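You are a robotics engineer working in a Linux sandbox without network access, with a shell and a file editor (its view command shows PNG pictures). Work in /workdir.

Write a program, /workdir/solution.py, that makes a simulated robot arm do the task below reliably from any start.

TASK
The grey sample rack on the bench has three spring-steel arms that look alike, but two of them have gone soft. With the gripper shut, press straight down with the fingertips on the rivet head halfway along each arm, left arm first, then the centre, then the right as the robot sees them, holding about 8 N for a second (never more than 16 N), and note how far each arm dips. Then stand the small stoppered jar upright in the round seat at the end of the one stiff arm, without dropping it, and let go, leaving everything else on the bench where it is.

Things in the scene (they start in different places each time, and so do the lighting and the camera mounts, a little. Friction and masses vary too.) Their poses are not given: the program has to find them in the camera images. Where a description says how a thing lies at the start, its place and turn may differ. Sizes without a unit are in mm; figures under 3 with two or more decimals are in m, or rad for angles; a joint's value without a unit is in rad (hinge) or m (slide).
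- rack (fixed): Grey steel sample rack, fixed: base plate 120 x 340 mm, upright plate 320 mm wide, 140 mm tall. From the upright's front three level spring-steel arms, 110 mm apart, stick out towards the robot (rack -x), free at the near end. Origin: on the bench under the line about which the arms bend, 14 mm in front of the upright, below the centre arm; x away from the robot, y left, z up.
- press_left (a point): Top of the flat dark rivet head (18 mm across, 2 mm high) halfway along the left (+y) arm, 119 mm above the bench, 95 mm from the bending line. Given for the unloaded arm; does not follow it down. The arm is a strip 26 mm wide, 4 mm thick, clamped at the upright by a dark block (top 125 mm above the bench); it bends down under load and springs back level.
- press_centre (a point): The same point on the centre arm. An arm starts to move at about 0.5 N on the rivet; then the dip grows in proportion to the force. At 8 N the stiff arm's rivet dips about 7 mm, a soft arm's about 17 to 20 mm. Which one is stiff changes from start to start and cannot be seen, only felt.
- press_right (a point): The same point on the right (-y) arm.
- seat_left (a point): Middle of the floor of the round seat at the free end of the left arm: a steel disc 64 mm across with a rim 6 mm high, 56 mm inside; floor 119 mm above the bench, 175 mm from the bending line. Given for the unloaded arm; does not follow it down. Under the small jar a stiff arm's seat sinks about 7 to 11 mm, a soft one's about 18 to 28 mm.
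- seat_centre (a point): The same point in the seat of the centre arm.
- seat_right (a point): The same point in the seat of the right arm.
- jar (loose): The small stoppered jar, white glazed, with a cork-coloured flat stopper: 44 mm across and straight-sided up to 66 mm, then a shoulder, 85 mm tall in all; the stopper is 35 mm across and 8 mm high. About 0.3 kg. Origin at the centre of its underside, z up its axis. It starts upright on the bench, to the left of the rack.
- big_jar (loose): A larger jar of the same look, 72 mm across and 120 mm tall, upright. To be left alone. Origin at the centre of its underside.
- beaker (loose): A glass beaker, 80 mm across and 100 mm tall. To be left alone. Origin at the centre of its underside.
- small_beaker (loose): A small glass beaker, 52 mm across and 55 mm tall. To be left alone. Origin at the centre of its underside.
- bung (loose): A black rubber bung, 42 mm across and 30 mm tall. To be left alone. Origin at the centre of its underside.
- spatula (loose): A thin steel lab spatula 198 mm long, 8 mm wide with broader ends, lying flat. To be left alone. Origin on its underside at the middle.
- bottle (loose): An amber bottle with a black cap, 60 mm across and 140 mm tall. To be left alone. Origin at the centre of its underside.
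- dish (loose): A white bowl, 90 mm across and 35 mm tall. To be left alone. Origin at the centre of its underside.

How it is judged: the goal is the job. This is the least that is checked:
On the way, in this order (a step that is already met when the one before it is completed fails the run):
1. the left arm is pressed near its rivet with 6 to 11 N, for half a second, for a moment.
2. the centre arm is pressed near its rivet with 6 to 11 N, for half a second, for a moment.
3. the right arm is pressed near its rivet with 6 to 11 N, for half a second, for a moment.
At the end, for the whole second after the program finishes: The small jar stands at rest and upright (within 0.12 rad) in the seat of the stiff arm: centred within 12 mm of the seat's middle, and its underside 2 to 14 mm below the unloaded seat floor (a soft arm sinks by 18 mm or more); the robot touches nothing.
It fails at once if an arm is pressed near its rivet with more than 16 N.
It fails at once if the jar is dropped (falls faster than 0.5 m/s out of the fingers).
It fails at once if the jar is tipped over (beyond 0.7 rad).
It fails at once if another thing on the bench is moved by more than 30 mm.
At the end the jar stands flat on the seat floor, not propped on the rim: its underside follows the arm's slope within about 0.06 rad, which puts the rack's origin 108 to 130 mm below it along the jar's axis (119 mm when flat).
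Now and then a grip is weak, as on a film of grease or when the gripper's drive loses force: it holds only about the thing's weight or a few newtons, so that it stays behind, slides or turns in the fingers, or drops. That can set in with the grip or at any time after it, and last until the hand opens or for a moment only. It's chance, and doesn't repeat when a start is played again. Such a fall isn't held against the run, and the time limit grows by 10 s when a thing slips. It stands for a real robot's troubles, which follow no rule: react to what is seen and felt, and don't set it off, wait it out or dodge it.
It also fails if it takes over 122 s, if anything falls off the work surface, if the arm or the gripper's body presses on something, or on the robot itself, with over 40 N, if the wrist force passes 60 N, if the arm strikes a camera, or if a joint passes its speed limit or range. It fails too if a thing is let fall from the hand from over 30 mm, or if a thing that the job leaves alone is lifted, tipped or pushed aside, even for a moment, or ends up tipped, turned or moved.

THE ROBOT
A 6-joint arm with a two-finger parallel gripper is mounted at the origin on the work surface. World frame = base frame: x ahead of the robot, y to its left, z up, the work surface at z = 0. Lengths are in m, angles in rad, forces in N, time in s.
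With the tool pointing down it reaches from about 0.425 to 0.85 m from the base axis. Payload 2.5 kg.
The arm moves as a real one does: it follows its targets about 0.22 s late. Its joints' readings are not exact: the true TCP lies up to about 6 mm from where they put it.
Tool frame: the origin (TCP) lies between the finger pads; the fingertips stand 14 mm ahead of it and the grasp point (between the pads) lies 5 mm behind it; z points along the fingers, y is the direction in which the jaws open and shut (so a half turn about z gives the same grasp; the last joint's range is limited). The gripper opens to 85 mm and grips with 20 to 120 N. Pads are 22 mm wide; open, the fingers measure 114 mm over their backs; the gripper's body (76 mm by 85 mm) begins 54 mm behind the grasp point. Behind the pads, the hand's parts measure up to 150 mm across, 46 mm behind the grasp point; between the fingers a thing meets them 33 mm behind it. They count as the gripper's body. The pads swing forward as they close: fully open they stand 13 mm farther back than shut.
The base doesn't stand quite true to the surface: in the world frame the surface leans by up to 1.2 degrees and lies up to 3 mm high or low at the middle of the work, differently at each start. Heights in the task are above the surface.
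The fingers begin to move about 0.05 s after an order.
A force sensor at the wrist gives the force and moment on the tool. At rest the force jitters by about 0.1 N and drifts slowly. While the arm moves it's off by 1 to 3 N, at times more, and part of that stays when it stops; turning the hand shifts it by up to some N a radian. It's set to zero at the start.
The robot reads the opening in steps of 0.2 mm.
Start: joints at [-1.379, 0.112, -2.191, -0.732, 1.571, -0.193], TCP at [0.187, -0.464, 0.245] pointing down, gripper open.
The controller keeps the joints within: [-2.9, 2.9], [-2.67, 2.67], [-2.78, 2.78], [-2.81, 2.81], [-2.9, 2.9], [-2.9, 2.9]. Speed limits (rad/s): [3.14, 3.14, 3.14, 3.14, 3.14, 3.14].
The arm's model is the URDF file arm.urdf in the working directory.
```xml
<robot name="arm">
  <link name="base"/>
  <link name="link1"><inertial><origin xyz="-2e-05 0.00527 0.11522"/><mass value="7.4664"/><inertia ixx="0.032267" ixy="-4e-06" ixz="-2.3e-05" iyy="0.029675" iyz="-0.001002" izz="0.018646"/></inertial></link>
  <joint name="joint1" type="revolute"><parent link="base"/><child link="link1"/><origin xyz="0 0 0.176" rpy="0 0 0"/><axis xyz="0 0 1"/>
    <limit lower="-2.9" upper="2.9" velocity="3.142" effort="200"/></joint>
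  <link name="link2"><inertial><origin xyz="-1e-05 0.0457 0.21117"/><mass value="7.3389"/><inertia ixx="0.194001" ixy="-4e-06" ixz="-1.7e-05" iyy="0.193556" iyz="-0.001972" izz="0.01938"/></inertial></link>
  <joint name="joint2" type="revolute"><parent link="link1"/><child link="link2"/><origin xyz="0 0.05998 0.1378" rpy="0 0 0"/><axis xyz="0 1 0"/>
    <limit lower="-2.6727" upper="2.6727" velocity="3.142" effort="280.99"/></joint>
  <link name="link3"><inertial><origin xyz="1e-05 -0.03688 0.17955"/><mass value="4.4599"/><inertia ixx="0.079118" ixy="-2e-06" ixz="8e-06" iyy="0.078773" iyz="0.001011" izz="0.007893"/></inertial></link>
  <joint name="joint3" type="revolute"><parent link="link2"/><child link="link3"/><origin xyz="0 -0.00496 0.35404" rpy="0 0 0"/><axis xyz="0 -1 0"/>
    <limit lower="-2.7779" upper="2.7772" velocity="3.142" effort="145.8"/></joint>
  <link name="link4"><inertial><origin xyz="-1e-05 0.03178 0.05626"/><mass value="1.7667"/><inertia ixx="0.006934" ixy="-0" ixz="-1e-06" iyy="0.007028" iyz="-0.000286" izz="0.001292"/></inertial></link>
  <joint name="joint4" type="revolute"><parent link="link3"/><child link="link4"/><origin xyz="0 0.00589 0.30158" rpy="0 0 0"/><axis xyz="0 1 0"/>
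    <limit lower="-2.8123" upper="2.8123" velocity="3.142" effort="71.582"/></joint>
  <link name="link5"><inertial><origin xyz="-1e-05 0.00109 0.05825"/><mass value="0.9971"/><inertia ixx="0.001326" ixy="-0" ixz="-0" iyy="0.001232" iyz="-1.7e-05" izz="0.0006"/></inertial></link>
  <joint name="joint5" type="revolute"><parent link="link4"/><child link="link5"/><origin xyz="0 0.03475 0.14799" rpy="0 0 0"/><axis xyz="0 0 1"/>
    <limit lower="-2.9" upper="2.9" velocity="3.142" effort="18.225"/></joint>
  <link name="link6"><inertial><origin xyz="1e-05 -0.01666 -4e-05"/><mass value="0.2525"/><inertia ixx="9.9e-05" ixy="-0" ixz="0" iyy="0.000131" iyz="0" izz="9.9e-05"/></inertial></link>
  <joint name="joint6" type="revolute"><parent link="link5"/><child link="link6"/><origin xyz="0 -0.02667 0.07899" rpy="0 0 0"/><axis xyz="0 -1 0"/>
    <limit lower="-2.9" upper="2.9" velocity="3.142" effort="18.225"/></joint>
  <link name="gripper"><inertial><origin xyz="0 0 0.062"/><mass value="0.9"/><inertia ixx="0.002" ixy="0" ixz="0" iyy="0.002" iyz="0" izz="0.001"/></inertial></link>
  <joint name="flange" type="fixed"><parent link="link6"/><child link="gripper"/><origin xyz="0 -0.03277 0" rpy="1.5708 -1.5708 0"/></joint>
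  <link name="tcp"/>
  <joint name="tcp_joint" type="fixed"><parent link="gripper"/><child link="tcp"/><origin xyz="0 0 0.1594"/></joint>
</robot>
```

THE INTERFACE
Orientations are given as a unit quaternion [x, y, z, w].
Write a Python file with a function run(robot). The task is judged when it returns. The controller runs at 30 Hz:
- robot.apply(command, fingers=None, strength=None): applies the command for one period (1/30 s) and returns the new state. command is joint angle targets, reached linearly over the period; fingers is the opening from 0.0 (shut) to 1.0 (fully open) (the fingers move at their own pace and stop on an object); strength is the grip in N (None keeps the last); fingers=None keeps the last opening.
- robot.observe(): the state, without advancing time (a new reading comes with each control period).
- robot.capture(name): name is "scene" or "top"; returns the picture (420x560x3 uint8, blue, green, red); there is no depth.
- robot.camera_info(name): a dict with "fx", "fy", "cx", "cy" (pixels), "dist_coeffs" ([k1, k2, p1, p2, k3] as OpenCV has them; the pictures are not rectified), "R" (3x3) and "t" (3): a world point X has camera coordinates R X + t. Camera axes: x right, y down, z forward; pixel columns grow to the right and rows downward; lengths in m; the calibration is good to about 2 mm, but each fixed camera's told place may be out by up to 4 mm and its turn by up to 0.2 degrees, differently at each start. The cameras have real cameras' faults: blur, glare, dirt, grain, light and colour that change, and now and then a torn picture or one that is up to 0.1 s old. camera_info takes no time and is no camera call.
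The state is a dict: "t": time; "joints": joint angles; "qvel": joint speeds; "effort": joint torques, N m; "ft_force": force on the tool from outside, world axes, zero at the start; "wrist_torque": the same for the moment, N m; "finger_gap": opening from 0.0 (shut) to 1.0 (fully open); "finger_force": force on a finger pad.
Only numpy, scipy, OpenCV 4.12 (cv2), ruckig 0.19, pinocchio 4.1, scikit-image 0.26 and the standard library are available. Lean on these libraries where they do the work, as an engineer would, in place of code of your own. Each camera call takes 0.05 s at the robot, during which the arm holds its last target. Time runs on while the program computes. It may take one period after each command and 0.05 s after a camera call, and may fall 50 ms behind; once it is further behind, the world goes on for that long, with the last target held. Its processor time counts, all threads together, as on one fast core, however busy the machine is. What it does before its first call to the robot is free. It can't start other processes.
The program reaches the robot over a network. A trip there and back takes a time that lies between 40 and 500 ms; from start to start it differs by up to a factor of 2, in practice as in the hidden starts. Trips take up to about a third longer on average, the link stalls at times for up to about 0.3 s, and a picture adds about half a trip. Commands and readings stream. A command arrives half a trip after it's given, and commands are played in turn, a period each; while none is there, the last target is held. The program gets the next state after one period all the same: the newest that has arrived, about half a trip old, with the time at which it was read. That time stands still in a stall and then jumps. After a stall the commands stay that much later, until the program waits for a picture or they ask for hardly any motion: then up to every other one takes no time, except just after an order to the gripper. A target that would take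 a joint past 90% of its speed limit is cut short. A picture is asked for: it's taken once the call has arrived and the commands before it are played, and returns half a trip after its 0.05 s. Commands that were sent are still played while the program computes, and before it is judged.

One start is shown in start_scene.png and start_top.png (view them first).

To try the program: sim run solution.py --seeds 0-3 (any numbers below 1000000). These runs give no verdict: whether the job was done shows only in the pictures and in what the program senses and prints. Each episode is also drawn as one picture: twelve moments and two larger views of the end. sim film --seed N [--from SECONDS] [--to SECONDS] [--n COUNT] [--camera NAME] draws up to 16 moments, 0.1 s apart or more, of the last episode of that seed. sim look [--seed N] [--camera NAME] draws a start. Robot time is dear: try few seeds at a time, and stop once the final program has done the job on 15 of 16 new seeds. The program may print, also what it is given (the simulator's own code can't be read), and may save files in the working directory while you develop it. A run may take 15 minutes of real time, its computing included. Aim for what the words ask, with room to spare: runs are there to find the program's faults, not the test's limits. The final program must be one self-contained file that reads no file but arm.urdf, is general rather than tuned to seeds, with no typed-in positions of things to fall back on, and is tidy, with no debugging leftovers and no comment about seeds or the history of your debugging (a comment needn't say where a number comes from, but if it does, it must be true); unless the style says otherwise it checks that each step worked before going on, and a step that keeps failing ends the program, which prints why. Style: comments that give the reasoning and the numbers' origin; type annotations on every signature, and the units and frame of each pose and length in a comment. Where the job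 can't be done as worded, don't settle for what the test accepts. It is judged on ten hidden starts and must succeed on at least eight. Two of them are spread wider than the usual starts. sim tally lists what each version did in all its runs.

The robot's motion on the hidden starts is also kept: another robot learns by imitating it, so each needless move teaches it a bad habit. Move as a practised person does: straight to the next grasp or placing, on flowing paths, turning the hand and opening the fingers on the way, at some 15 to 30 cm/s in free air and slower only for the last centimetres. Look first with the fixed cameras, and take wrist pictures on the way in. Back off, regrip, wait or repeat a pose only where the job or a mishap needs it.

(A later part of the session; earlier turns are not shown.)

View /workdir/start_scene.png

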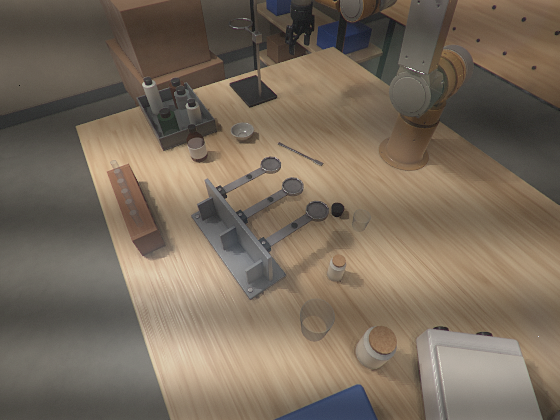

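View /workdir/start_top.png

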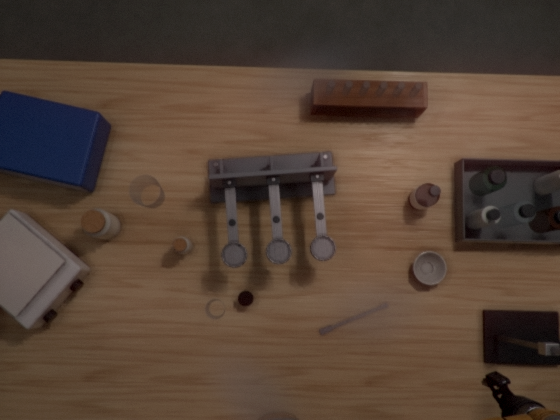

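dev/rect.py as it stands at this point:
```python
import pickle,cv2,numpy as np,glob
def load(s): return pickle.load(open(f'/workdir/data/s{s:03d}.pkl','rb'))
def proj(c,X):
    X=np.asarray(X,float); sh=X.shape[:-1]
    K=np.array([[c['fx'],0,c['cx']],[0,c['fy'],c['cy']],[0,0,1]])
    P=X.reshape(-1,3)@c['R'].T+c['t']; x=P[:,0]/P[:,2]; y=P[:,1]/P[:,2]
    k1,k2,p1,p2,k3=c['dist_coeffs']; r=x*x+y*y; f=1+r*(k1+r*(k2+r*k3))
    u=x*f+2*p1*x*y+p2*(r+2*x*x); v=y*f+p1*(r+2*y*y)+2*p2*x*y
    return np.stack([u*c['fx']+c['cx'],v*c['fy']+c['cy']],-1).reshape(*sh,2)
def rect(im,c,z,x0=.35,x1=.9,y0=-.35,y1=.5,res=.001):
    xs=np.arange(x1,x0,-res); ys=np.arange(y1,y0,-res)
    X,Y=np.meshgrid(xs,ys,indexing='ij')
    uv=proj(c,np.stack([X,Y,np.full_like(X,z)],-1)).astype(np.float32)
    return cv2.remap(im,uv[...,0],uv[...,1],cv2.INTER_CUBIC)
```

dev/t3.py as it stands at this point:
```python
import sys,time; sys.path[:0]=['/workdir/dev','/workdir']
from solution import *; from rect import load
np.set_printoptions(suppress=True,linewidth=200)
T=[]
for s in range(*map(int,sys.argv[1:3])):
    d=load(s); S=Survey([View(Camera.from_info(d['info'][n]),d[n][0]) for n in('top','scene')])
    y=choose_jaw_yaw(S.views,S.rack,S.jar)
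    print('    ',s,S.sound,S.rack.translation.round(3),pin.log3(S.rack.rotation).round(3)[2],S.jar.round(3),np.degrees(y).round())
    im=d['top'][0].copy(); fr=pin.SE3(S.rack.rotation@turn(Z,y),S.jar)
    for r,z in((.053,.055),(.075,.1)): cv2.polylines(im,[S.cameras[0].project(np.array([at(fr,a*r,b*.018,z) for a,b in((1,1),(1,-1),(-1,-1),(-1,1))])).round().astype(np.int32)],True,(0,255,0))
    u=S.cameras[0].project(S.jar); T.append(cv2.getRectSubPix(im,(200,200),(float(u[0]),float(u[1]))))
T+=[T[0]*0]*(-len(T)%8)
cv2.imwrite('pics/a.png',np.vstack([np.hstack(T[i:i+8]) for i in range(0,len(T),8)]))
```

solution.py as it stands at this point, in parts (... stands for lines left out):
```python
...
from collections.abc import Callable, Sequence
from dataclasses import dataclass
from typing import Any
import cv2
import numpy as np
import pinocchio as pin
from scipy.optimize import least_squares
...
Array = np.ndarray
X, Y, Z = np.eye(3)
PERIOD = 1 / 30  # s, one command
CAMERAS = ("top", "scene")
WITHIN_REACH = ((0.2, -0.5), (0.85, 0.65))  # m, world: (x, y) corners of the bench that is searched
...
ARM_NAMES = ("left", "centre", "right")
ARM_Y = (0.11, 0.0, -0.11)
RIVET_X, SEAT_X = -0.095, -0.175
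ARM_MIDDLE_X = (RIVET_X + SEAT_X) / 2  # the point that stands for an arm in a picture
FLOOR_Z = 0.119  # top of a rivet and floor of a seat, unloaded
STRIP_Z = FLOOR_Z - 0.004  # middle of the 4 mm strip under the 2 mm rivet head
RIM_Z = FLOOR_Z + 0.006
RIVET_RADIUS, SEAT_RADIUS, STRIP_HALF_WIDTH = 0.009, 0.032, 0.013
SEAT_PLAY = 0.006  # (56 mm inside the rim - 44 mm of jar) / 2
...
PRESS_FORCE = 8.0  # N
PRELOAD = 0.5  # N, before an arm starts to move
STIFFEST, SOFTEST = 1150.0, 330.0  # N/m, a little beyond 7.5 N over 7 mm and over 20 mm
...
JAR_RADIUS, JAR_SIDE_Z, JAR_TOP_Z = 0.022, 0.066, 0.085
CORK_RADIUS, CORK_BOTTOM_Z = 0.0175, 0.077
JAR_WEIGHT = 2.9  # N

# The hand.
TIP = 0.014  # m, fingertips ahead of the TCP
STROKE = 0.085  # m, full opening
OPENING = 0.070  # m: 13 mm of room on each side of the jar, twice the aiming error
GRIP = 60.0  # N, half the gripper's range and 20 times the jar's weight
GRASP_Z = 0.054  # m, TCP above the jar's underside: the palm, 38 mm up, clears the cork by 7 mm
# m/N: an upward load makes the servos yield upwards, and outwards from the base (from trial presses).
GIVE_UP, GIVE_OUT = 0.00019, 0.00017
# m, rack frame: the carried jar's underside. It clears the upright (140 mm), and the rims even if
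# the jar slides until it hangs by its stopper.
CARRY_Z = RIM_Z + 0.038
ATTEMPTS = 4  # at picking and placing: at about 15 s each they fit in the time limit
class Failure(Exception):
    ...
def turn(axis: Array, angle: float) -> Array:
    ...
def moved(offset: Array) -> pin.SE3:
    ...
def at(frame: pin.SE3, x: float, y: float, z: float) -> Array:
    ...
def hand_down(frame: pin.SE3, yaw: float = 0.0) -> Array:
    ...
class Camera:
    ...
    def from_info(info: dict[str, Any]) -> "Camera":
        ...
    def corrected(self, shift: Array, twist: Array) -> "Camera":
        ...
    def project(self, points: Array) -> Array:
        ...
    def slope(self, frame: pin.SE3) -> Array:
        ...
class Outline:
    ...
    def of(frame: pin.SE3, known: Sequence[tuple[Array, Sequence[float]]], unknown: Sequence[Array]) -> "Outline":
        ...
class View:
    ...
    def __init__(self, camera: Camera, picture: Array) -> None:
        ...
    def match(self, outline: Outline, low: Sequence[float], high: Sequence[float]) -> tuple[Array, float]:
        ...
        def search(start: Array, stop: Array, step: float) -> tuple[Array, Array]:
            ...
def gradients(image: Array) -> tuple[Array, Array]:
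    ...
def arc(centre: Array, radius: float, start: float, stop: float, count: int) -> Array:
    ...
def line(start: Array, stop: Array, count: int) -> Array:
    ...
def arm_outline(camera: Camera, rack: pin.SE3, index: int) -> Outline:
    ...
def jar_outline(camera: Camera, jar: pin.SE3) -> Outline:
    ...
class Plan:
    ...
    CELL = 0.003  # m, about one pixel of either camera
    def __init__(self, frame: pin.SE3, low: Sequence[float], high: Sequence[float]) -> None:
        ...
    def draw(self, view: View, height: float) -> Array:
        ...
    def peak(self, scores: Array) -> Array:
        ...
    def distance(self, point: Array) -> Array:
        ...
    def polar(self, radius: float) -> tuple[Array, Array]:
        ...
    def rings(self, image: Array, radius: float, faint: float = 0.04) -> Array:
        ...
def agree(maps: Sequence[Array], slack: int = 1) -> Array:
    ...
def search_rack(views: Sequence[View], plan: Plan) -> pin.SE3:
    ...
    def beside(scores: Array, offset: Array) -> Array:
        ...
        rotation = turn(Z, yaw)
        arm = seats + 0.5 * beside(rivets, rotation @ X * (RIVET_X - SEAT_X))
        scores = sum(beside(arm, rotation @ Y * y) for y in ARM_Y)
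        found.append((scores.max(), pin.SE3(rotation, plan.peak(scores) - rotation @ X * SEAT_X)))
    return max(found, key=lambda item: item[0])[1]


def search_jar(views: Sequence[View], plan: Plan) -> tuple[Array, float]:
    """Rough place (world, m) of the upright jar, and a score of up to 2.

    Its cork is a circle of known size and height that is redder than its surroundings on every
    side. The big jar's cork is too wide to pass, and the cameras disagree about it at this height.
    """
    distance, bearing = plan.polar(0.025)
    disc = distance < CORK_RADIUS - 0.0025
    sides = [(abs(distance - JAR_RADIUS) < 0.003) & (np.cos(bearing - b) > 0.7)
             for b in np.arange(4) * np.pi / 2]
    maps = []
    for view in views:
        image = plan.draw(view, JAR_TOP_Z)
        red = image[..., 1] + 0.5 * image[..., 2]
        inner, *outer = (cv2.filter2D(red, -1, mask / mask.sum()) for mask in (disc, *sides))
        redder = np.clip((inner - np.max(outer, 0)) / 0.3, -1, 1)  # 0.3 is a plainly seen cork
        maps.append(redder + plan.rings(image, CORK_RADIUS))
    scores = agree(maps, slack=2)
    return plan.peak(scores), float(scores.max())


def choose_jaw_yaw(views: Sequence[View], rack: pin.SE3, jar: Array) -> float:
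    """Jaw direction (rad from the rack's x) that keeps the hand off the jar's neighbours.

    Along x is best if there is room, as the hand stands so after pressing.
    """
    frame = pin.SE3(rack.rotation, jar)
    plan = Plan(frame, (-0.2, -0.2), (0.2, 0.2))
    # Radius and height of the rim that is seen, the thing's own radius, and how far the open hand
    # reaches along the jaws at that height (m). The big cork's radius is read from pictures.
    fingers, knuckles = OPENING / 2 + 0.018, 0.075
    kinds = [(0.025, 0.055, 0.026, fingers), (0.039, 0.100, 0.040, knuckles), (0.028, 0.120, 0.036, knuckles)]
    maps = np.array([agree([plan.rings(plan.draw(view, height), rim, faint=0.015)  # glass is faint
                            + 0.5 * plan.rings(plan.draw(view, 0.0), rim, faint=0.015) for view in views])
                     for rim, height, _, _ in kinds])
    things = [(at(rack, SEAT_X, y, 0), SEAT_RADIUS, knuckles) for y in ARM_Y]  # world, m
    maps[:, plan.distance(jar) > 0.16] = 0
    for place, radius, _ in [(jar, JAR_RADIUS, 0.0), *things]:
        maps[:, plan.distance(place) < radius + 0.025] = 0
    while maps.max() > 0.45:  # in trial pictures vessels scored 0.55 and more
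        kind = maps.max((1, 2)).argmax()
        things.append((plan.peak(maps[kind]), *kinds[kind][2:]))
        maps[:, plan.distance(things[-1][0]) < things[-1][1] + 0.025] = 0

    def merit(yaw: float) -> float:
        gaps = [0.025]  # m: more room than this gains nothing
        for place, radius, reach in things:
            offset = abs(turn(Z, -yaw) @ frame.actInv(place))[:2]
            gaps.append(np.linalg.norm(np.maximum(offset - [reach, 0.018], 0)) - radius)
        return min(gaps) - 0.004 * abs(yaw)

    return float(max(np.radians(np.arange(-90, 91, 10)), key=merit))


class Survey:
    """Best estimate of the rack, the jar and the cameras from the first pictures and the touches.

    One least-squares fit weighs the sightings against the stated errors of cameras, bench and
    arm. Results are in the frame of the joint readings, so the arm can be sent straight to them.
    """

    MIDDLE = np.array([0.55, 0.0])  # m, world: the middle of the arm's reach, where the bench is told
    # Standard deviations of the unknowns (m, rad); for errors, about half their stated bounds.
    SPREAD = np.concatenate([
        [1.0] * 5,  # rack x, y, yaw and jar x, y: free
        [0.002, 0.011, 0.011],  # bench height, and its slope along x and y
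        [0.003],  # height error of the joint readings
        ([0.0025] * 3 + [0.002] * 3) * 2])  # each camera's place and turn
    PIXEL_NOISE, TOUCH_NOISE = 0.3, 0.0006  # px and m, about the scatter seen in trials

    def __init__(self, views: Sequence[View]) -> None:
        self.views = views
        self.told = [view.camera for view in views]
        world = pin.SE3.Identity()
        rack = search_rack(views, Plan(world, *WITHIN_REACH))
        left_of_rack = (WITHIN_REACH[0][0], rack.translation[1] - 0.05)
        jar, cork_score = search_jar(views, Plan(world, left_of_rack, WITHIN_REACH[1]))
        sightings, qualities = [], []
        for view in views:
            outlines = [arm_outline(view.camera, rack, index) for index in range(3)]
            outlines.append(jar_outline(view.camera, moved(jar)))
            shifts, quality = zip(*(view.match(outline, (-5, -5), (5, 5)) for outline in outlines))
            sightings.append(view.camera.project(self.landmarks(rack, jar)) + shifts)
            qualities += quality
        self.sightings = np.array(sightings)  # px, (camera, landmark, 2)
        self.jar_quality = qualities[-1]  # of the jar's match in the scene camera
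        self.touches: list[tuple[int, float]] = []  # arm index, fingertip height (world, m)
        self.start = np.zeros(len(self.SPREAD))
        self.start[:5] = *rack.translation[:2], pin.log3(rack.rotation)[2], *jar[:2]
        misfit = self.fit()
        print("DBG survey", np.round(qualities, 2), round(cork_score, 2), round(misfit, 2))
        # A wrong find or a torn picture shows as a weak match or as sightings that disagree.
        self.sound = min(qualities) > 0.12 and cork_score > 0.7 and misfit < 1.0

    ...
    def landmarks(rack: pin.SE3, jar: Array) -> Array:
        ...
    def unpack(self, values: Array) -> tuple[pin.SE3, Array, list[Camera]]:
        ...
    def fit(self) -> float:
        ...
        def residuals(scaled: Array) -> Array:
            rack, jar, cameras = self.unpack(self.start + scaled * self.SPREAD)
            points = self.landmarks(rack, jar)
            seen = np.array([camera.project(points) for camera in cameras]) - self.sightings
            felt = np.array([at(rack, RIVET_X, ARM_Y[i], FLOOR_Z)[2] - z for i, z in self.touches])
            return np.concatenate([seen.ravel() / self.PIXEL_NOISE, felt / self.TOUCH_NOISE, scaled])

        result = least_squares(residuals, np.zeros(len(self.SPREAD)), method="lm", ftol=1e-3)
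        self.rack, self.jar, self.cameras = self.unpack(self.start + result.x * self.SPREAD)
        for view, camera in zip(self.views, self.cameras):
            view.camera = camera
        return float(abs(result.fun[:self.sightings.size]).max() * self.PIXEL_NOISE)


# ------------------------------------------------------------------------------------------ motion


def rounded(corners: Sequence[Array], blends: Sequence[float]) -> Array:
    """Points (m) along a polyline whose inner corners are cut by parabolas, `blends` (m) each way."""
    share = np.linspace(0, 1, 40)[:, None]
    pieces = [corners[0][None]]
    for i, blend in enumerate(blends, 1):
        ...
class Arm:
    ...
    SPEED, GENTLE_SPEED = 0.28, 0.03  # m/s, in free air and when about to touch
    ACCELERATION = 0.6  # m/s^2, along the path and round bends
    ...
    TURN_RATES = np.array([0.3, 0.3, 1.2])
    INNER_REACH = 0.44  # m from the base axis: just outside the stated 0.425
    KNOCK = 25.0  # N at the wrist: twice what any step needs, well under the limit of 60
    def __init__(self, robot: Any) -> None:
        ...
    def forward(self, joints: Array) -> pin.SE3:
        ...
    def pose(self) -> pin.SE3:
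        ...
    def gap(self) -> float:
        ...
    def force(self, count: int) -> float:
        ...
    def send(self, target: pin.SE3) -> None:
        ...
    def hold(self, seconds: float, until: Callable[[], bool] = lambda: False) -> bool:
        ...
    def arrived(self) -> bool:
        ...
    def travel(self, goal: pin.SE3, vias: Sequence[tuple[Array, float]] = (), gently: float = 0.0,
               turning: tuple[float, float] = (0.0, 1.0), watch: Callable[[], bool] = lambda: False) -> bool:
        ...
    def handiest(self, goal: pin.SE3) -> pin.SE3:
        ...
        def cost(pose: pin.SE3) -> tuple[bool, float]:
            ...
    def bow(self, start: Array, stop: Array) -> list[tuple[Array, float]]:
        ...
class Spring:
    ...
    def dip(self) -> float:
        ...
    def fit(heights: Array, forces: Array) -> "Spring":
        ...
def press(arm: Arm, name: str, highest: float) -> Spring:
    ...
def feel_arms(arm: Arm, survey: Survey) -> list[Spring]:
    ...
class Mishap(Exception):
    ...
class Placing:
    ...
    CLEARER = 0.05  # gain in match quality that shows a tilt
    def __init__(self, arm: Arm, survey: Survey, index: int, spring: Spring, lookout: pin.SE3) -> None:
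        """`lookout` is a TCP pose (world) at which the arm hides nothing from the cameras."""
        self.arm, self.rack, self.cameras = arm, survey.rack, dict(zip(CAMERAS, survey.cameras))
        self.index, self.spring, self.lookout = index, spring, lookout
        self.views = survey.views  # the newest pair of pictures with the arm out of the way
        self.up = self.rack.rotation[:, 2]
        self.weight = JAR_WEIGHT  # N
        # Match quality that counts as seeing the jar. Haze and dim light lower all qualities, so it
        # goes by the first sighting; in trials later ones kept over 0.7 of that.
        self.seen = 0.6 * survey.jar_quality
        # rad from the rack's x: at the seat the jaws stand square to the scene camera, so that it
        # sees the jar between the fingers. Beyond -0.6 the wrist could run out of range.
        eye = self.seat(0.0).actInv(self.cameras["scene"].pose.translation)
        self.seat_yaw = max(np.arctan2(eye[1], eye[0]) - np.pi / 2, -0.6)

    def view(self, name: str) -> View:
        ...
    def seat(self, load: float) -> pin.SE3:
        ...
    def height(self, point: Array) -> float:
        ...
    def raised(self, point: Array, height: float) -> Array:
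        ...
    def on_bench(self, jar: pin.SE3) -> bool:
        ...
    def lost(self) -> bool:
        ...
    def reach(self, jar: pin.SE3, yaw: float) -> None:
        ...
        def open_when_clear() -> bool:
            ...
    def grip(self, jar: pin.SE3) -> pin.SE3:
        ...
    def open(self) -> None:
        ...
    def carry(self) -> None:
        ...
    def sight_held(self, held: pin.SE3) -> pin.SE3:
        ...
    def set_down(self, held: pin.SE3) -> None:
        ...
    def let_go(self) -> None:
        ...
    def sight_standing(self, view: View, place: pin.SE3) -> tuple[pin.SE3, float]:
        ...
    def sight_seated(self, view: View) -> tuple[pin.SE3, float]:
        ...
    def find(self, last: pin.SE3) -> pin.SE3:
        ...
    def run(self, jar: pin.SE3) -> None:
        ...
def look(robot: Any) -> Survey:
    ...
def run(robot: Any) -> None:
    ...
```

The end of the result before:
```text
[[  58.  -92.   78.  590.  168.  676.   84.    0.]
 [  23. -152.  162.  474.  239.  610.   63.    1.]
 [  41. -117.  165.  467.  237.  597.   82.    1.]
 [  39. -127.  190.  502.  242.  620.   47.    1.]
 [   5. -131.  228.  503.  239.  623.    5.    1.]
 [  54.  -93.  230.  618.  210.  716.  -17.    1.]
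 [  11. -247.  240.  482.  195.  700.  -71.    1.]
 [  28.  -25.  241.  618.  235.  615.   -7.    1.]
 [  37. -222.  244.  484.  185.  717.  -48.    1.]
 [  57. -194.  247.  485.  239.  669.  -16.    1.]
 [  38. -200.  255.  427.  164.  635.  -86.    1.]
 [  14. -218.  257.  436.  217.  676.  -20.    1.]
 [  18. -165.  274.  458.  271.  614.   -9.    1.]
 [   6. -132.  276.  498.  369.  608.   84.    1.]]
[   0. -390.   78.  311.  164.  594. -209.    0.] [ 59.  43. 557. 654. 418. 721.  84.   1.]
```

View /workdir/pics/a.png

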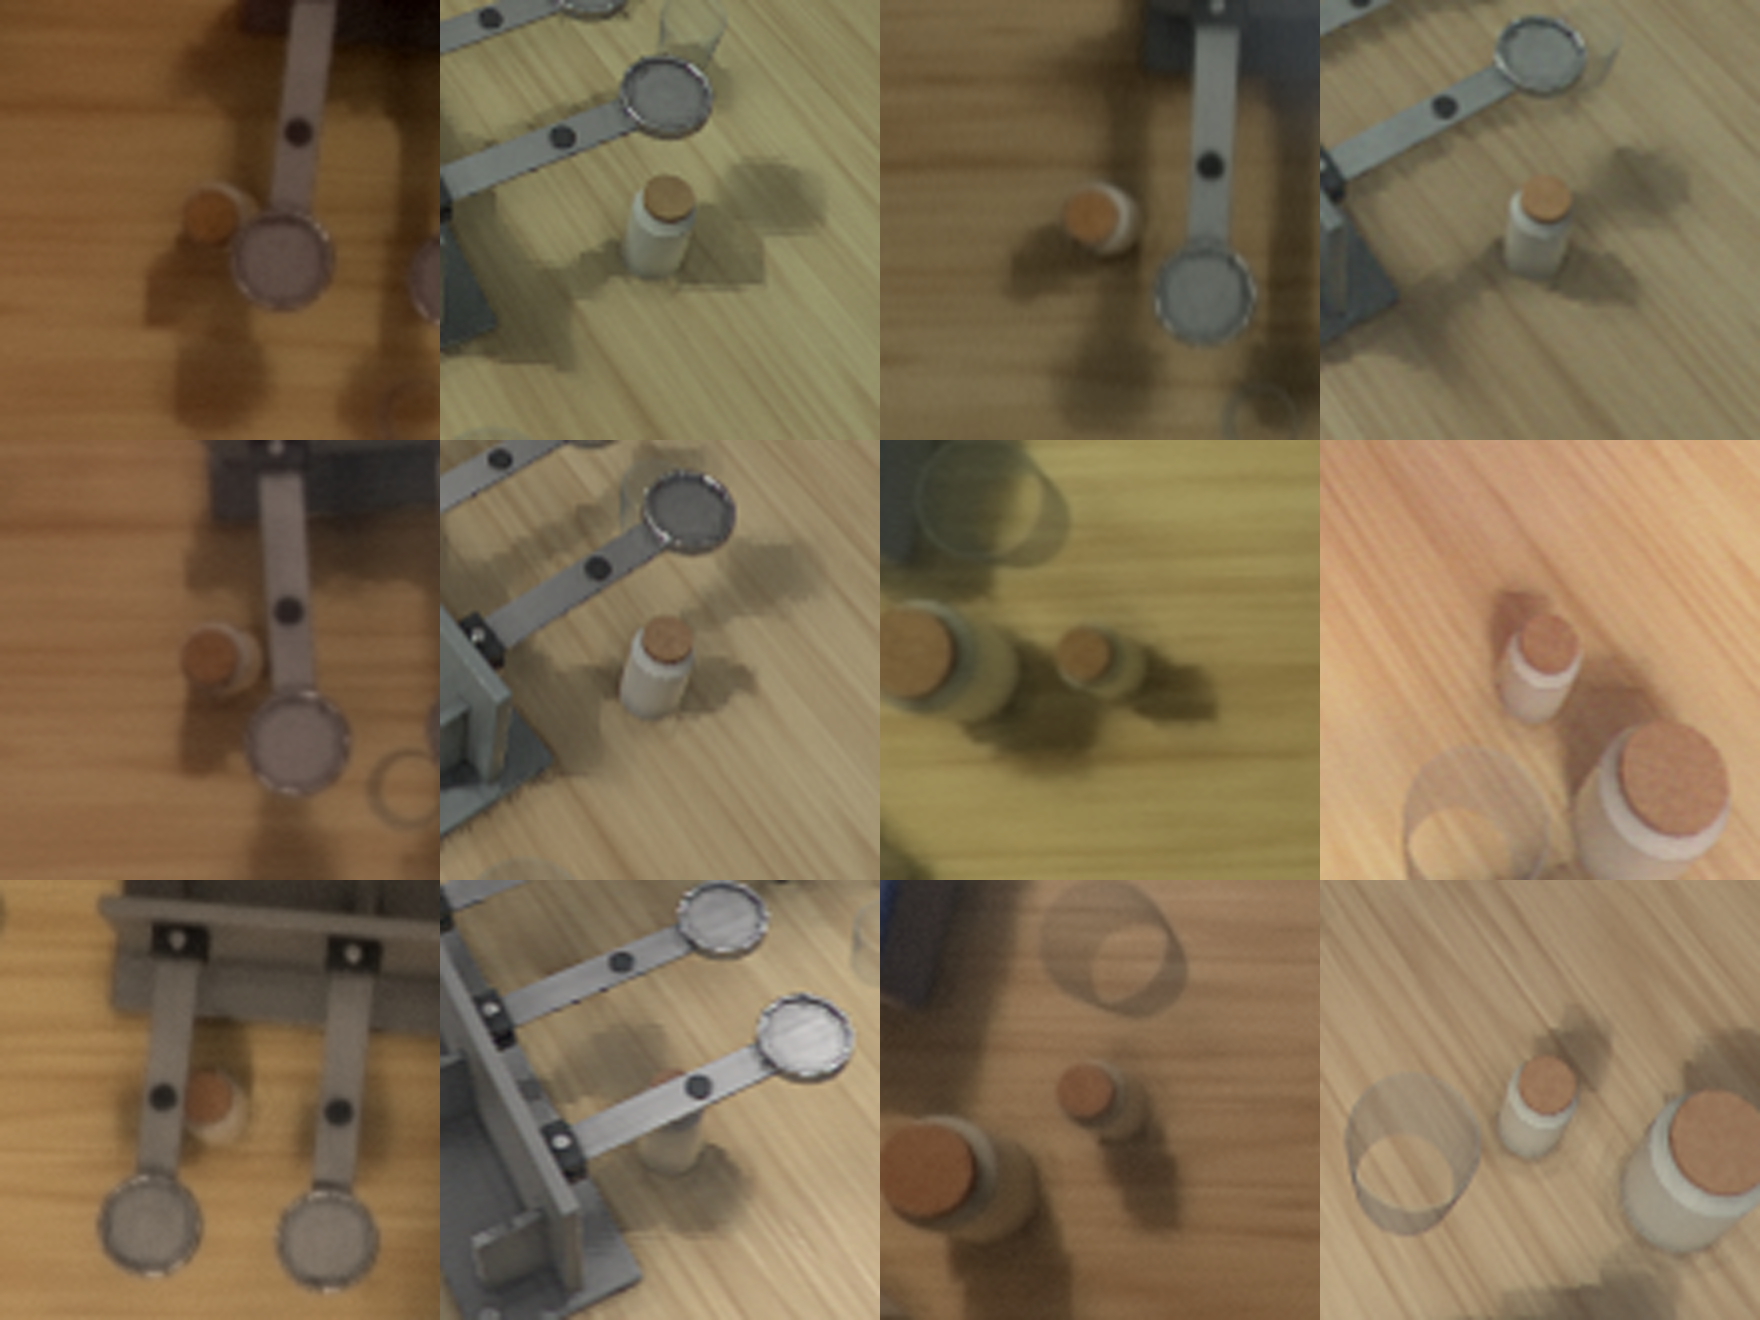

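```bash
cd /workdir; python - <<'E'
s=open('solution.py').read()
def rep(a,b):
    global s
    assert s.count(a)==1,a
    s=s.replace(a,b)
# ---- jar search: several candidates, confirmed by outline
a=s.index("def search_jar"); b=s.index("class Survey:")
s=s[:a]+'''def search_jar(views: Sequence[View], plan: Plan) -> Array:
    """Rough place (world, m) of what looks most like the upright jar.

    Its cork is a circle of known size and height that is redder than its surroundings on every
    side; the big jar's cork is too wide to pass. An arm of the rack may hide it from one camera,
    which halves its score, so the best few places are told apart by the jar's whole outline.
    """
    distance, bearing = plan.polar(0.025)
    disc = distance < CORK_RADIUS - 0.0025
    sides = [(abs(distance - JAR_RADIUS) < 0.003) & (np.cos(bearing - b) > 0.7) for b in np.arange(4) * np.pi / 2]
    maps = []
    for view in views:
        image = plan.draw(view, JAR_TOP_Z)
        red = image[..., 1] + 0.5 * image[..., 2]
        inner, *outer = (cv2.filter2D(red, -1, mask / mask.sum()) for mask in (disc, *sides))
        redder = np.clip((inner - np.max(outer, 0)) / 0.3, -1, 1)  # 0.3 is a plainly seen cork
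        maps.append(np.maximum(redder + plan.rings(image, CORK_RADIUS), 0))
    scores, found = agree(maps, slack=2), []
    for _ in range(5):
        place = plan.peak(scores)
        qualities = [view.match(jar_outline(view.camera, moved(place)), (-5, -5), (5, 5))[1] for view in views]
        print("DBG cand", place.round(3), round(scores.max(), 2), np.round(qualities, 2))
        found.append((scores.max() + sum(qualities) + max(qualities), place))
        scores[plan.distance(place) < 2 * JAR_RADIUS] = 0
    return max(found, key=lambda item: item[0])[1]


def search_vessels(views: Sequence[View], rack: pin.SE3, jar: Array) -> Array:
    """Points (world, m) on the walls of the tall round things near the jar at `jar` (world, m)."""
    # Radius of the rim that is seen, then the thing's radius and height (m): the small beaker, the
    # beaker, and the big jar, whose cork's radius is read from pictures.
    kinds = [(0.025, 0.026, 0.055), (0.039, 0.040, 0.100), (0.028, 0.036, 0.120)]
    plan = Plan(pin.SE3(rack.rotation, jar), (-0.24, -0.24), (0.24, 0.3))  # a leaning hand reaches left
    floors = [plan.draw(view, 0.0) for view in views]
    maps = np.array([agree([plan.rings(plan.draw(view, height), rim, faint=0.015)  # glass is faint
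                            + 0.5 * plan.rings(floor, rim, faint=0.015) for view, floor in zip(views, floors)])
                     for rim, _, height in kinds])
    for place, radius in [(jar, JAR_RADIUS), *((at(rack, SEAT_X, y, 0), SEAT_RADIUS) for y in ARM_Y)]:
        maps[:, plan.distance(place) < radius + 0.025] = 0
    walls = [np.empty((0, 3))]
    while maps.max() > 0.45:  # in trial pictures vessels scored 0.55 and more
        kind = maps.max((1, 2)).argmax()
        place, (_, radius, height) = plan.peak(maps[kind]), kinds[kind]
        walls += [arc(place + z * Z, radius, 0, 2 * np.pi, 8)[:, :3].reshape(-1, 3)
                  for z in np.arange(height, 0.03, -0.02)]
        maps[:, plan.distance(place) < radius + 0.025] = 0
    return np.concatenate(walls)


'''+s[b:]
rep('''        left_of_rack = (WITHIN_REACH[0][0], rack.translation[1] - 0.05)
        jar, cork_score = search_jar(views, Plan(world, left_of_rack, WITHIN_REACH[1]))
''','''        # The jar starts left of the rack's middle, though not always clear of its arms.
        jar = search_jar(views, Plan(world, (WITHIN_REACH[0][0], rack.translation[1] - 0.05), WITHIN_REACH[1]))
''')
rep('''            qualities += quality
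        self.sightings = np.array(sightings)  # px, (camera, landmark, 2)
        self.jar_quality = qualities[-1]  # of the jar's match in the scene camera
''','''            qualities.append(quality)
        self.sightings = np.array(sightings)  # px, (camera, landmark, 2)
        self.qualities = np.array(qualities)  # (camera, landmark)
        self.used = self.qualities > self.CLEAR
''')
rep('''        print("DBG survey", np.round(qualities, 2), round(cork_score, 2), round(misfit, 2))
        # A wrong find or a torn picture shows as a weak match or as sightings that disagree.
        self.sound = min(qualities) > 0.12 and cork_score > 0.7 and misfit < 1.0
''','''        print("DBG survey", np.round(qualities, 2).ravel(), round(misfit, 2))
        # A wrong find or a torn picture shows as weak matches or as sightings that disagree. Each
        # camera has to see two arms; one camera is enough for the jar, whose height is known.
        self.sound = self.used[:, :3].sum(1).min() >= 2 and self.used[:, 3].any() and misfit < 1.0
''')
rep('''  # px and m, about the scatter seen in trials
''','''  # px and m, about the scatter seen in trials
    # Least match quality of a sighting of each arm and of the jar. In trial pictures an arm in
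    # plain view gave 0.21 or more, the jar 0.31 or more.
    CLEAR = np.array([0.15, 0.15, 0.15, 0.27])
''')
rep("seen = np.array([camera.project(points) for camera in cameras]) - self.sightings","seen = (np.array([camera.project(points) for camera in cameras]) - self.sightings) * self.used[..., None]")
rep("0.6 * survey.jar_quality","0.6 * max(survey.qualities[1, 3], 0.33)")
# ---- grasp planning
rep('''# ------------------------------------------------------------------------------------------ motion
''','''# ------------------------------------------------------------------------------------------ grasps

# The hand at OPENING as boxes that run back from the tips (m): half-width across the jaws and along
# them, and how far behind the grasp point each begins. Pads, two steps of linkage, body, wrist; the
# linkage's thickness and the wrist's width are judged from pictures.
HAND_BOXES = np.array([[0.011, 0.050, -0.017], [0.014, 0.060, 0.015], [0.020, 0.072, 0.030],
                       [0.038, 0.043, 0.054], [0.048, 0.048, 0.150]])


def rack_points(rack: pin.SE3) -> Array:
    """Points (world, m) on those edges of the rack that a hand or the jar could run into."""
    def edge(start: Sequence[float], stop: Sequence[float]) -> Array:
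        return np.linspace(start, stop, int(np.linalg.norm(np.subtract(stop, start)) / 0.01) + 2)

    parts = [edge((0.014, -0.16, 0.14), (0.014, 0.16, 0.14)), edge((0.02, 0.16, 0.03), (0.02, 0.16, 0.14))]
    for y in ARM_Y:
        parts += [edge((0.0, y + side, z), (SEAT_X, y + side, z))
                  for side in (STRIP_HALF_WIDTH, -STRIP_HALF_WIDTH) for z in (STRIP_Z - 0.002, FLOOR_Z)]
        parts += [arc(np.array([SEAT_X, y, z]), SEAT_RADIUS, 0, 2 * np.pi, 8)[:, :3].reshape(-1, 3)
                  for z in (STRIP_Z - 0.002, RIM_Z)]
        parts.append(edge((-0.01, y - 0.018, RIM_Z), (-0.01, y + 0.018, RIM_Z)))  # the clamp
    return np.concatenate(parts) @ rack.rotation.T + rack.translation


def way_out(backwards: Array, rise: float) -> Array:
    """Shift (m) along the hand's axis `backwards` (a unit vector), after which it goes straight up.

    It ends when it has risen by `rise` (m) or gone 70 mm sideways, which takes the jar out from
    under an arm.
    """
    return backwards * min(rise / backwards[2], 0.07 / (np.hypot(*backwards[:2]) + 1e-9))


def clearance(hand: pin.SE3, points: Array) -> float:
    """Least gap (m) to `points` as the hand takes the jar out; both are in the jar frame."""
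    out = way_out(-hand.rotation[:, 2], RIM_Z)
    shifts = np.concatenate([np.linspace(0 * out, out, 7), np.linspace(out, [*out[:2], RIM_Z], 4)[1:]])
    local = points - shifts[:, None]
    sideways = np.hypot(local[..., 0], local[..., 1]) - JAR_RADIUS
    to_jar = np.maximum(sideways, abs(local[..., 2] - JAR_TOP_Z / 2) - JAR_TOP_Z / 2)
    # The boxes run back for ever, so the poses along the hand's own axis need no test.
    local = (local[[0, 7, 8, 9]] - hand.translation) @ hand.rotation
    extent = np.stack([abs(local[..., 0]), abs(local[..., 1]), local[..., 2] + GRASP_BEHIND], -1)
    beyond = extent[..., None, :] - HAND_BOXES * [1, 1, -1]
    to_hand = np.linalg.norm(np.maximum(beyond, 0), axis=-1) + np.minimum(beyond.max(-1), 0)
    return float(min(to_jar.min(), to_hand.min()))


def plan_grasp(jar: pin.SE3, obstacles: Array) -> pin.SE3:
    """The TCP's pose (jar frame) for gripping the jar (world) among `obstacles` (world points, m).

    Straight down with the jaws along the rack's arms is best, as the hand stands so after
    pressing. Where that leaves too little room the hand turns, and if need be leans about the
    line between its pads, which keeps them flat on the jar's side.
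    """
    ample = 0.015  # m, over twice the aiming error: more room than this gains nothing
    points = (obstacles - jar.translation) @ jar.rotation
    best = (-np.inf, -np.inf, pin.SE3.Identity())  # merit, room, pose
    for lean in np.radians([0, 10, 20, 30, 45, 60]):
        near = points[np.hypot(points[:, 0], points[:, 1]) < 0.11 + 0.25 * np.sin(lean)]
        near = np.concatenate([near, [[1.0, 1.0, 0.0]]])  # never empty
        # A leaning palm is nearer to the cork's edge. A higher grip holds less of the jar's side.
        options = [(yaw, GRASP_Z + 0.002 * (lean > 0) + higher, higher) for higher in (0.0, 0.005)
                   for yaw in np.radians(np.arange(-180, 180, 10) if lean else np.arange(-90, 90, 10))]
        for yaw, height, higher in options:
            rotation = hand_down(pin.SE3.Identity(), yaw) @ turn(Y, lean)
            hand = pin.SE3(rotation, height * Z + GRASP_BEHIND * rotation[:, 2])
            wrist = at(jar * hand, 0, 0, -0.22)  # m, world: near the fifth joint
            # m of room that the turn, the lean and the higher grip each have to buy.
            cost = 0.004 * abs(np.arcsin(np.sin(yaw))) + 0.008 * lean + 0.6 * higher
            if ample - cost <= best[0] or (lean and not 0.42 < np.hypot(*wrist[:2]) < 0.8):
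                continue
            room = clearance(hand, near)
            best = max(best, (min(room, ample) - cost, room, hand), key=lambda item: item[0])
    print("DBG grasp", round(best[1] * 1e3, 1), (-best[2].rotation[:, 2]).round(2), best[2].rotation[:, 1].round(2), best[2].translation.round(3))
    if best[1] < 0.002:
        raise Failure("there is no room for the hand round the jar")
    return best[2]


# ------------------------------------------------------------------------------------------ motion
''')
rep("GRASP_Z = 0.054  # m, TCP above the jar's underside: the palm, 38 mm up, clears the cork by 7 mm","GRASP_BEHIND = 0.005  # m, grasp point behind the TCP\nGRASP_Z = 0.059  # m, grasp point above the jar's underside: the palm, 33 mm up, clears the cork by 7 mm")
open('solution.py','w').write(s)
E
cat > dev/t3.py <<'E'
import sys,time,io,contextlib; sys.path[:0]=['/workdir/dev','/workdir']
from solution import *; from rect import load
np.set_printoptions(suppress=True,linewidth=200)
for s in range(60):
    d=load(s); o=io.StringIO(); t0=time.time()
    with contextlib.redirect_stdout(o):
        S=Survey([View(Camera.from_info(d['info'][n]),d[n][0]) for n in('top','scene')]); t1=time.time()
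        V=search_vessels(S.views,S.rack,S.jar); t2=time.time()
        try: plan_grasp(pin.SE3(S.rack.rotation,S.jar),np.concatenate([V,rack_points(S.rack)]))
        except Failure as e: print(e)
    L=o.getvalue().splitlines(); print(s,S.sound,S.used.all(),(S.rack.actInv(S.jar)[:2]*1e3).round(),L[6:],f'{t1-t0:.2f} {t2-t1:.2f} {time.time()-t2:.2f}',[l[l.index(']')+1:] for l in L[:3]])
E
python dev/t3.py
```

```text
0 True True [-257.  444.] ['DBG grasp 0.2 [-0. -0.  1.] [-1.  0.  0.] [0.    0.    0.054]', 'there is no room for the hand round the jar'] 0.23 0.06 0.10 [' 1.57 [0.58 0.48]', ' 0.55 [0.21 0.13]', ' 0.45 [0.23 0.13]']
1 True True [-23. 491.] ['DBG grasp 61.4 [-0. -0.  1.] [-1.  0.  0.] [0.    0.    0.054]'] 0.23 0.05 0.01 [' 1.68 [0.51 0.46]', ' 0.97 [0.41 0.17]', ' 0.74 [0.32 0.16]']
2 True True [-143.  344.] ['DBG grasp 1352.6 [-0. -0.  1.] [-1.  0.  0.] [0.    0.    0.054]'] 0.22 0.06 0.01 [' 1.62 [0.56 0.49]', ' 0.8 [0.14 0.23]', ' 0.62 [0.38 0.09]']
3 True True [-263.  324.] ['DBG grasp 53.4 [-0. -0.  1.] [-1.  0.  0.] [0.    0.    0.054]'] 0.23 0.05 0.01 [' 1.56 [0.49 0.43]', ' 1.01 [0.29 0.1 ]', ' 0.87 [0.26 0.15]']
4 True True [-18. 300.] ['DBG grasp 1352.6 [-0. -0.  1.] [-1.  0.  0.] [0.    0.    0.054]'] 0.22 0.06 0.01 [' 1.54 [0.56 0.41]', ' 0.54 [0.45 0.25]', ' 0.54 [0.18 0.07]']
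5 True True [-131.  228.] ['DBG grasp 47.9 [-0. -0.  1.] [-1.  0.  0.] [0.    0.    0.054]'] 0.20 0.06 0.01 [' 1.59 [0.48 0.46]', ' 0.48 [0.18 0.11]', ' 0.39 [0.23 0.31]']
6 True True [-132.  276.] ['DBG grasp 42.0 [-0. -0.  1.] [-1.  0.  0.] [0.    0.    0.054]'] 0.19 0.06 0.01 [' 1.37 [0.48 0.39]', ' 0.61 [0.15 0.12]', ' 0.53 [0.22 0.17]']
7 True True [-139.  281.] ['DBG grasp 20.7 [-0. -0.  1.] [-1.  0.  0.] [0.    0.    0.054]'] 0.20 0.06 0.01 [' 1.42 [0.5 0.5]', ' 0.58 [0.24 0.12]', ' 0.51 [0.23 0.28]']
8 True True [-202.  365.] ['DBG grasp 1352.6 [-0. -0.  1.] [-1.  0.  0.] [0.    0.    0.054]'] 0.22 0.06 0.01 [' 1.72 [0.49 0.44]', ' 0.45 [0.16 0.08]', ' 0.43 [0.2  0.16]']
9 True True [-287.  287.] ['DBG grasp 0.7 [-0. -0.  1.] [-1.  0.  0.] [0.    0.    0.054]', 'there is no room for the hand round the jar'] 0.22 0.05 0.09 [' 1.77 [0.46 0.47]', ' 0.4 [0.17 0.13]', ' 0.39 [0.18 0.18]']
10 True True [-197.  357.] ['DBG grasp 47.9 [-0. -0.  1.] [-1.  0.  0.] [0.    0.    0.054]'] 0.24 0.06 0.01 [' 1.63 [0.48 0.46]', ' 0.41 [0.25 0.14]', ' 0.39 [0.28 0.17]']
11 True True [-247.  240.] ['DBG grasp 1352.6 [-0. -0.  1.] [-1.  0.  0.] [0.    0.    0.054]'] 0.24 0.06 0.01 [' 1.5 [0.41 0.39]', ' 0.47 [0.48 0.09]', ' 0.42 [0.05 0.31]']
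12 True True [-79. 407.] ['DBG grasp 19.0 [-0. -0.  1.] [-0.87  0.5   0.  ] [0.    0.    0.054]'] 0.25 0.06 0.01 [' 1.74 [0.48 0.49]', ' 0.96 [0.62 0.09]', ' 0.82 [0.34 0.13]']
13 True True [-150.  310.] ['DBG grasp 1352.6 [-0. -0.  1.] [-1.  0.  0.] [0.    0.    0.054]'] 0.22 0.06 0.01 [' 1.44 [0.48 0.51]', ' 0.42 [0.3  0.17]', ' 0.41 [0.18 0.18]']
14 True True [-218.  257.] ['DBG grasp 51.8 [-0. -0.  1.] [-1.  0.  0.] [0.    0.    0.054]'] 0.22 0.06 0.01 [' 1.7 [0.47 0.45]', ' 0.41 [0.11 0.19]', ' 0.36 [0.17 0.17]']
15 True True [-226.  557.] ['DBG grasp 1352.6 [-0. -0.  1.] [-1.  0.  0.] [0.    0.    0.054]'] 0.24 0.05 0.01 [' 1.7 [0.46 0.43]', ' 0.51 [0.27 0.23]', ' 0.44 [0.17 0.21]']
16 True True [-122.  282.] ['DBG grasp 15.2 [-0. -0.  1.] [-1.  0.  0.] [0.    0.    0.054]'] 0.24 0.06 0.01 [' 1.17 [0.42 0.31]', ' 0.91 [0.44 0.12]', ' 0.74 [0.4  0.15]']
17 True True [-300.  372.] ['DBG grasp -1.0 [-0. -0.  1.] [-1.  0.  0.] [0.    0.    0.054]', 'there is no room for the hand round the jar'] 0.24 0.06 0.08 [' 1.73 [0.51 0.48]', ' 0.53 [0.09 0.11]', ' 0.42 [0.2  0.17]']
18 True True [-165.  274.] ['DBG grasp 1352.6 [-0. -0.  1.] [-1.  0.  0.] [0.    0.    0.054]'] 0.21 0.06 0.01 [' 1.62 [0.51 0.42]', ' 0.52 [0.4  0.14]', ' 0.46 [0.13 0.07]']
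19 True True [-193.  314.] ['DBG grasp 36.3 [-0. -0.  1.] [-1.  0.  0.] [0.    0.    0.054]'] 0.22 0.06 0.01 [' 1.54 [0.46 0.46]', ' 1.04 [0.43 0.13]', ' 0.82 [0.39 0.12]']
20 True True [-390.  500.] ['DBG grasp 1352.6 [-0. -0.  1.] [-1.  0.  0.] [0.    0.    0.054]'] 0.22 0.06 0.01 [' 1.8 [0.51 0.43]', ' 0.72 [0.11 0.17]', ' 0.57 [0.15 0.12]']
21 True True [-208.  317.] ['DBG grasp 33.8 [-0. -0.  1.] [-1.  0.  0.] [0.    0.    0.054]'] 0.21 0.05 0.01 [' 1.67 [0.46 0.43]', ' 0.68 [0.25 0.07]', ' 0.63 [0.26 0.2 ]']
22 True True [-81. 508.] ['DBG grasp 1352.6 [-0. -0.  1.] [-1.  0.  0.] [0.    0.    0.054]'] 0.23 0.06 0.01 [' 1.72 [0.5 0.4]', ' 0.75 [0.06 0.22]', ' 0.54 [0.29 0.08]']
23 True True [-152.  162.] ['DBG grasp 9.6 [-0.35  0.61  0.71] [-0.87 -0.5   0.  ] [ 0.002 -0.003  0.057]'] 0.21 0.06 0.42 [' 1.63 [0.38 0.46]', ' 0.86 [0.45 0.1 ]', ' 0.8 [0.14 0.16]']
24 True True [-102.  295.] ['DBG grasp 24.5 [-0. -0.  1.] [-1.  0.  0.] [0.    0.    0.054]'] 0.22 0.06 0.01 [' 1.56 [0.58 0.46]', ' 0.62 [0.29 0.17]', ' 0.58 [0.21 0.14]']
25 True True [-281.  442.] ['DBG grasp 1352.6 [-0. -0.  1.] [-1.  0.  0.] [0.    0.    0.054]'] 0.22 0.05 0.01 [' 1.74 [0.5  0.43]', ' 0.45 [0.21 0.31]', ' 0.39 [0.2  0.16]']
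26 True True [-155.  359.] ['DBG grasp 1352.6 [-0. -0.  1.] [-1.  0.  0.] [0.    0.    0.054]'] 0.22 0.06 0.01 [' 1.5 [0.48 0.42]', ' 0.42 [0.11 0.11]', ' 0.41 [0.17 0.17]']
27 True True [-224.  454.] ['DBG grasp 1352.6 [-0. -0.  1.] [-1.  0.  0.] [0.    0.    0.054]'] 0.22 0.05 0.01 [' 1.4 [0.45 0.46]', ' 0.64 [0.21 0.12]', ' 0.55 [0.23 0.17]']
28 True True [-25. 241.] ['DBG grasp 42.8 [-0. -0.  1.] [-1.  0.  0.] [0.    0.    0.054]'] 0.19 0.06 0.01 [' 1.18 [0.48 0.47]', ' 0.5 [0.18 0.26]', ' 0.36 [0.13 0.15]']
29 True True [-72. 481.] ['DBG grasp 15.2 [ 0.06 -0.16  0.98] [0.94 0.34 0.  ] [-0.     0.001  0.056]'] 0.21 0.05 0.02 [' 1.41 [0.46 0.41]', ' 0.72 [0.27 0.14]', ' 0.71 [0.21 0.11]']
30 True True [-207.  395.] ['DBG grasp 1352.6 [-0. -0.  1.] [-1.  0.  0.] [0.    0.    0.054]'] 0.22 0.06 0.01 [' 1.62 [0.48 0.44]', ' 0.38 [0.25 0.31]', ' 0.36 [0.16 0.18]']
31 True True [-244.  467.] ['DBG grasp 1352.6 [-0. -0.  1.] [-1.  0.  0.] [0.    0.    0.054]'] 0.22 0.05 0.01 [' 1.7 [0.49 0.43]', ' 0.77 [0.24 0.23]', ' 0.5 [0.55 0.18]']
32 True True [-87. 287.] ['DBG grasp 1352.6 [-0. -0.  1.] [-1.  0.  0.] [0.    0.    0.054]'] 0.22 0.06 0.01 [' 1.45 [0.54 0.5 ]', ' 0.35 [0.15 0.25]', ' 0.31 [0.2  0.15]']
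33 True True [-213.  399.] ['DBG grasp 42.6 [-0. -0.  1.] [-1.  0.  0.] [0.    0.    0.054]'] 0.21 0.05 0.01 [' 1.73 [0.55 0.43]', ' 0.54 [0.23 0.13]', ' 0.51 [0.18 0.19]']
34 True True [-265.  323.] ['DBG grasp 51.7 [-0. -0.  1.] [-1.  0.  0.] [0.    0.    0.054]'] 0.21 0.05 0.01 [' 1.71 [0.47 0.47]', ' 0.71 [0.24 0.13]', ' 0.6 [0.22 0.21]']
35 True True [-86. 290.] ['DBG grasp 42.3 [-0. -0.  1.] [-1.  0.  0.] [0.    0.    0.054]'] 0.21 0.06 0.01 [' 1.56 [0.56 0.45]', ' 0.49 [0.21 0.19]', ' 0.43 [0.48 0.22]']
36 True True [-209.  328.] ['DBG grasp 42.1 [-0. -0.  1.] [-1.  0.  0.] [0.    0.    0.054]'] 0.21 0.06 0.01 [' 1.71 [0.53 0.48]', ' 0.42 [0.15 0.16]', ' 0.41 [0.12 0.11]']
37 True True [-222.  244.] ['DBG grasp 7.1 [-0. -0.  1.] [-1.  0.  0.] [0.    0.    0.054]'] 0.22 0.06 0.07 [' 1.59 [0.44 0.47]', ' 0.96 [0.41 0.15]', ' 0.84 [0.53 0.14]']
38 True True [-200.  255.] ['DBG grasp 32.6 [-0. -0.  1.] [-1.  0.  0.] [0.    0.    0.054]'] 0.24 0.06 0.01 [' 1.71 [0.53 0.45]', ' 0.68 [0.38 0.1 ]', ' 0.62 [0.29 0.15]']
39 True True [-127.  190.] ['DBG grasp 17.0 [-0. -0.  1.] [-0.98  0.17  0.  ] [0.    0.    0.054]'] 0.21 0.06 0.01 [' 1.71 [0.52 0.45]', ' 0.38 [0.13 0.1 ]', ' 0.38 [0.13 0.15]']
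40 True True [-168.  468.] ['DBG grasp 0.8 [-0. -0.  1.] [-1.  0.  0.] [0.    0.    0.054]', 'there is no room for the hand round the jar'] 0.23 0.06 0.19 [' 1.64 [0.47 0.48]', ' 0.86 [0.48 0.13]', ' 0.78 [0.09 0.21]']
41 True True [-117.  165.] ['DBG grasp 14.7 [0.06 0.34 0.94] [-0.98  0.17  0.  ] [-0.    -0.002  0.056]'] 0.19 0.06 0.08 [' 1.65 [0.48 0.51]', ' 0.75 [0.41 0.15]', ' 0.44 [0.13 0.13]']
42 True True [-258.  362.] ['DBG grasp 1352.6 [-0. -0.  1.] [-1.  0.  0.] [0.    0.    0.054]'] 0.21 0.06 0.01 [' 1.8 [0.5  0.46]', ' 1.0 [0.51 0.17]', ' 0.8 [0.47 0.1 ]']
43 True True [-123.  363.] ['DBG grasp 1352.6 [-0. -0.  1.] [-1.  0.  0.] [0.    0.    0.054]'] 0.23 0.05 0.01 [' 1.5 [0.51 0.45]', ' 0.59 [0.18 0.08]', ' 0.58 [0.16 0.17]']
44 True True [-56. 502.] ['DBG grasp 1.8 [-0. -0.  1.] [-1.  0.  0.] [0.    0.    0.054]', 'there is no room for the hand round the jar'] 0.22 0.05 0.15 [' 1.09 [0.43 0.41]', ' 0.78 [0.14 0.19]', ' 0.45 [0.26 0.13]']
45 True True [-65. 284.] ['DBG grasp 20.6 [-0. -0.  1.] [-1.  0.  0.] [0.    0.    0.054]'] 0.20 0.05 0.01 [' 1.4 [0.45 0.44]', ' 0.62 [0.3  0.13]', ' 0.4 [0.12 0.22]']
46 True True [-191.  301.] ['DBG grasp 1352.6 [-0. -0.  1.] [-1.  0.  0.] [0.    0.    0.054]'] 0.21 0.05 0.01 [' 1.7 [0.48 0.42]', ' 0.57 [0.47 0.15]', ' 0.51 [0.17 0.12]']
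47 True True [-13. 324.] ['DBG grasp 22.2 [-0. -0.  1.] [-0.94  0.34  0.  ] [0.    0.    0.054]'] 0.21 0.06 0.01 [' 1.59 [0.48 0.48]', ' 1.0 [0.48 0.14]', ' 0.81 [0.27 0.11]']
48 True True [  8. 296.] ['DBG grasp 17.8 [-0. -0.  1.] [-0.77  0.64  0.  ] [0.    0.    0.054]'] 0.21 0.05 0.01 [' 1.65 [0.47 0.41]', ' 0.59 [0.22 0.28]', ' 0.5 [0.19 0.12]']
49 True True [-249.  430.] ['DBG grasp 1352.6 [-0. -0.  1.] [-1.  0.  0.] [0.    0.    0.054]'] 0.22 0.05 0.01 [' 1.39 [0.51 0.44]', ' 0.44 [0.22 0.21]', ' 0.43 [0.19 0.16]']
50 True True [-213.  346.] ['DBG grasp 1352.6 [-0. -0.  1.] [-1.  0.  0.] [0.    0.    0.054]'] 0.19 0.06 0.01 [' 1.67 [0.47 0.47]', ' 0.81 [0.22 0.09]', ' 0.41 [0.24 0.16]']
51 True True [-52. 416.] ['DBG grasp 24.6 [-0. -0.  1.] [-1.  0.  0.] [0.    0.    0.054]'] 0.22 0.05 0.01 [' 1.73 [0.53 0.45]', ' 1.04 [0.46 0.14]', ' 0.79 [0.34 0.07]']
52 True True [-371.  304.] ['DBG grasp 73.4 [-0. -0.  1.] [-1.  0.  0.] [0.    0.    0.054]'] 0.20 0.05 0.01 [' 1.71 [0.4  0.43]', ' 0.51 [0.32 0.2 ]', ' 0.47 [0.05 0.1 ]']
53 True True [ 43. 321.] ['DBG grasp 1352.6 [-0. -0.  1.] [-1.  0.  0.] [0.    0.    0.054]'] 0.22 0.06 0.01 [' 1.6 [0.46 0.44]', ' 0.98 [0.36 0.21]', ' 0.86 [0.35 0.16]']
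54 True True [-93. 230.] ['DBG grasp 68.7 [-0. -0.  1.] [-1.  0.  0.] [0.    0.    0.054]'] 0.22 0.06 0.01 [' 1.75 [0.5  0.47]', ' 0.53 [0.44 0.17]', ' 0.37 [0.13 0.15]']
55 True True [-100.  383.] ['DBG grasp 18.4 [-0. -0.  1.] [-0.77 -0.64  0.  ] [0.    0.    0.054]'] 0.21 0.06 0.01 [' 1.66 [0.49 0.45]', ' 0.47 [0.19 0.17]', ' 0.38 [0.15 0.1 ]']
56 True True [ 12. 356.] ['DBG grasp 15.3 [-0. -0.  1.] [-0.98  0.17  0.  ] [0.    0.    0.054]'] 0.23 0.05 0.01 [' 1.59 [0.47 0.4 ]', ' 0.38 [0.14 0.11]', ' 0.36 [0.19 0.16]']
57 True True [-194.  247.] ['DBG grasp 66.9 [-0. -0.  1.] [-1.  0.  0.] [0.    0.    0.054]'] 0.22 0.06 0.01 [' 1.73 [0.48 0.49]', ' 0.38 [0.18 0.16]', ' 0.37 [0.33 0.09]']
58 True False [-90.  88.] ['DBG grasp -2.8 [ 0.   -0.34  0.94] [1. 0. 0.] [-0.     0.002  0.056]', 'there is no room for the hand round the jar'] 0.21 0.06 0.49 [' 0.79 [0.42 0.18]', ' 0.4 [0.14 0.1 ]', ' 0.36 [0.17 0.16]']
59 True True [-75. 372.] ['DBG grasp 13.0 [-0. -0.  1.] [-0.64 -0.77  0.  ] [0.    0.    0.054]'] 0.20 0.06 0.04 [' 1.52 [0.42 0.44]', ' 0.41 [0.17 0.14]', ' 0.38 [0.23 0.15]']
```

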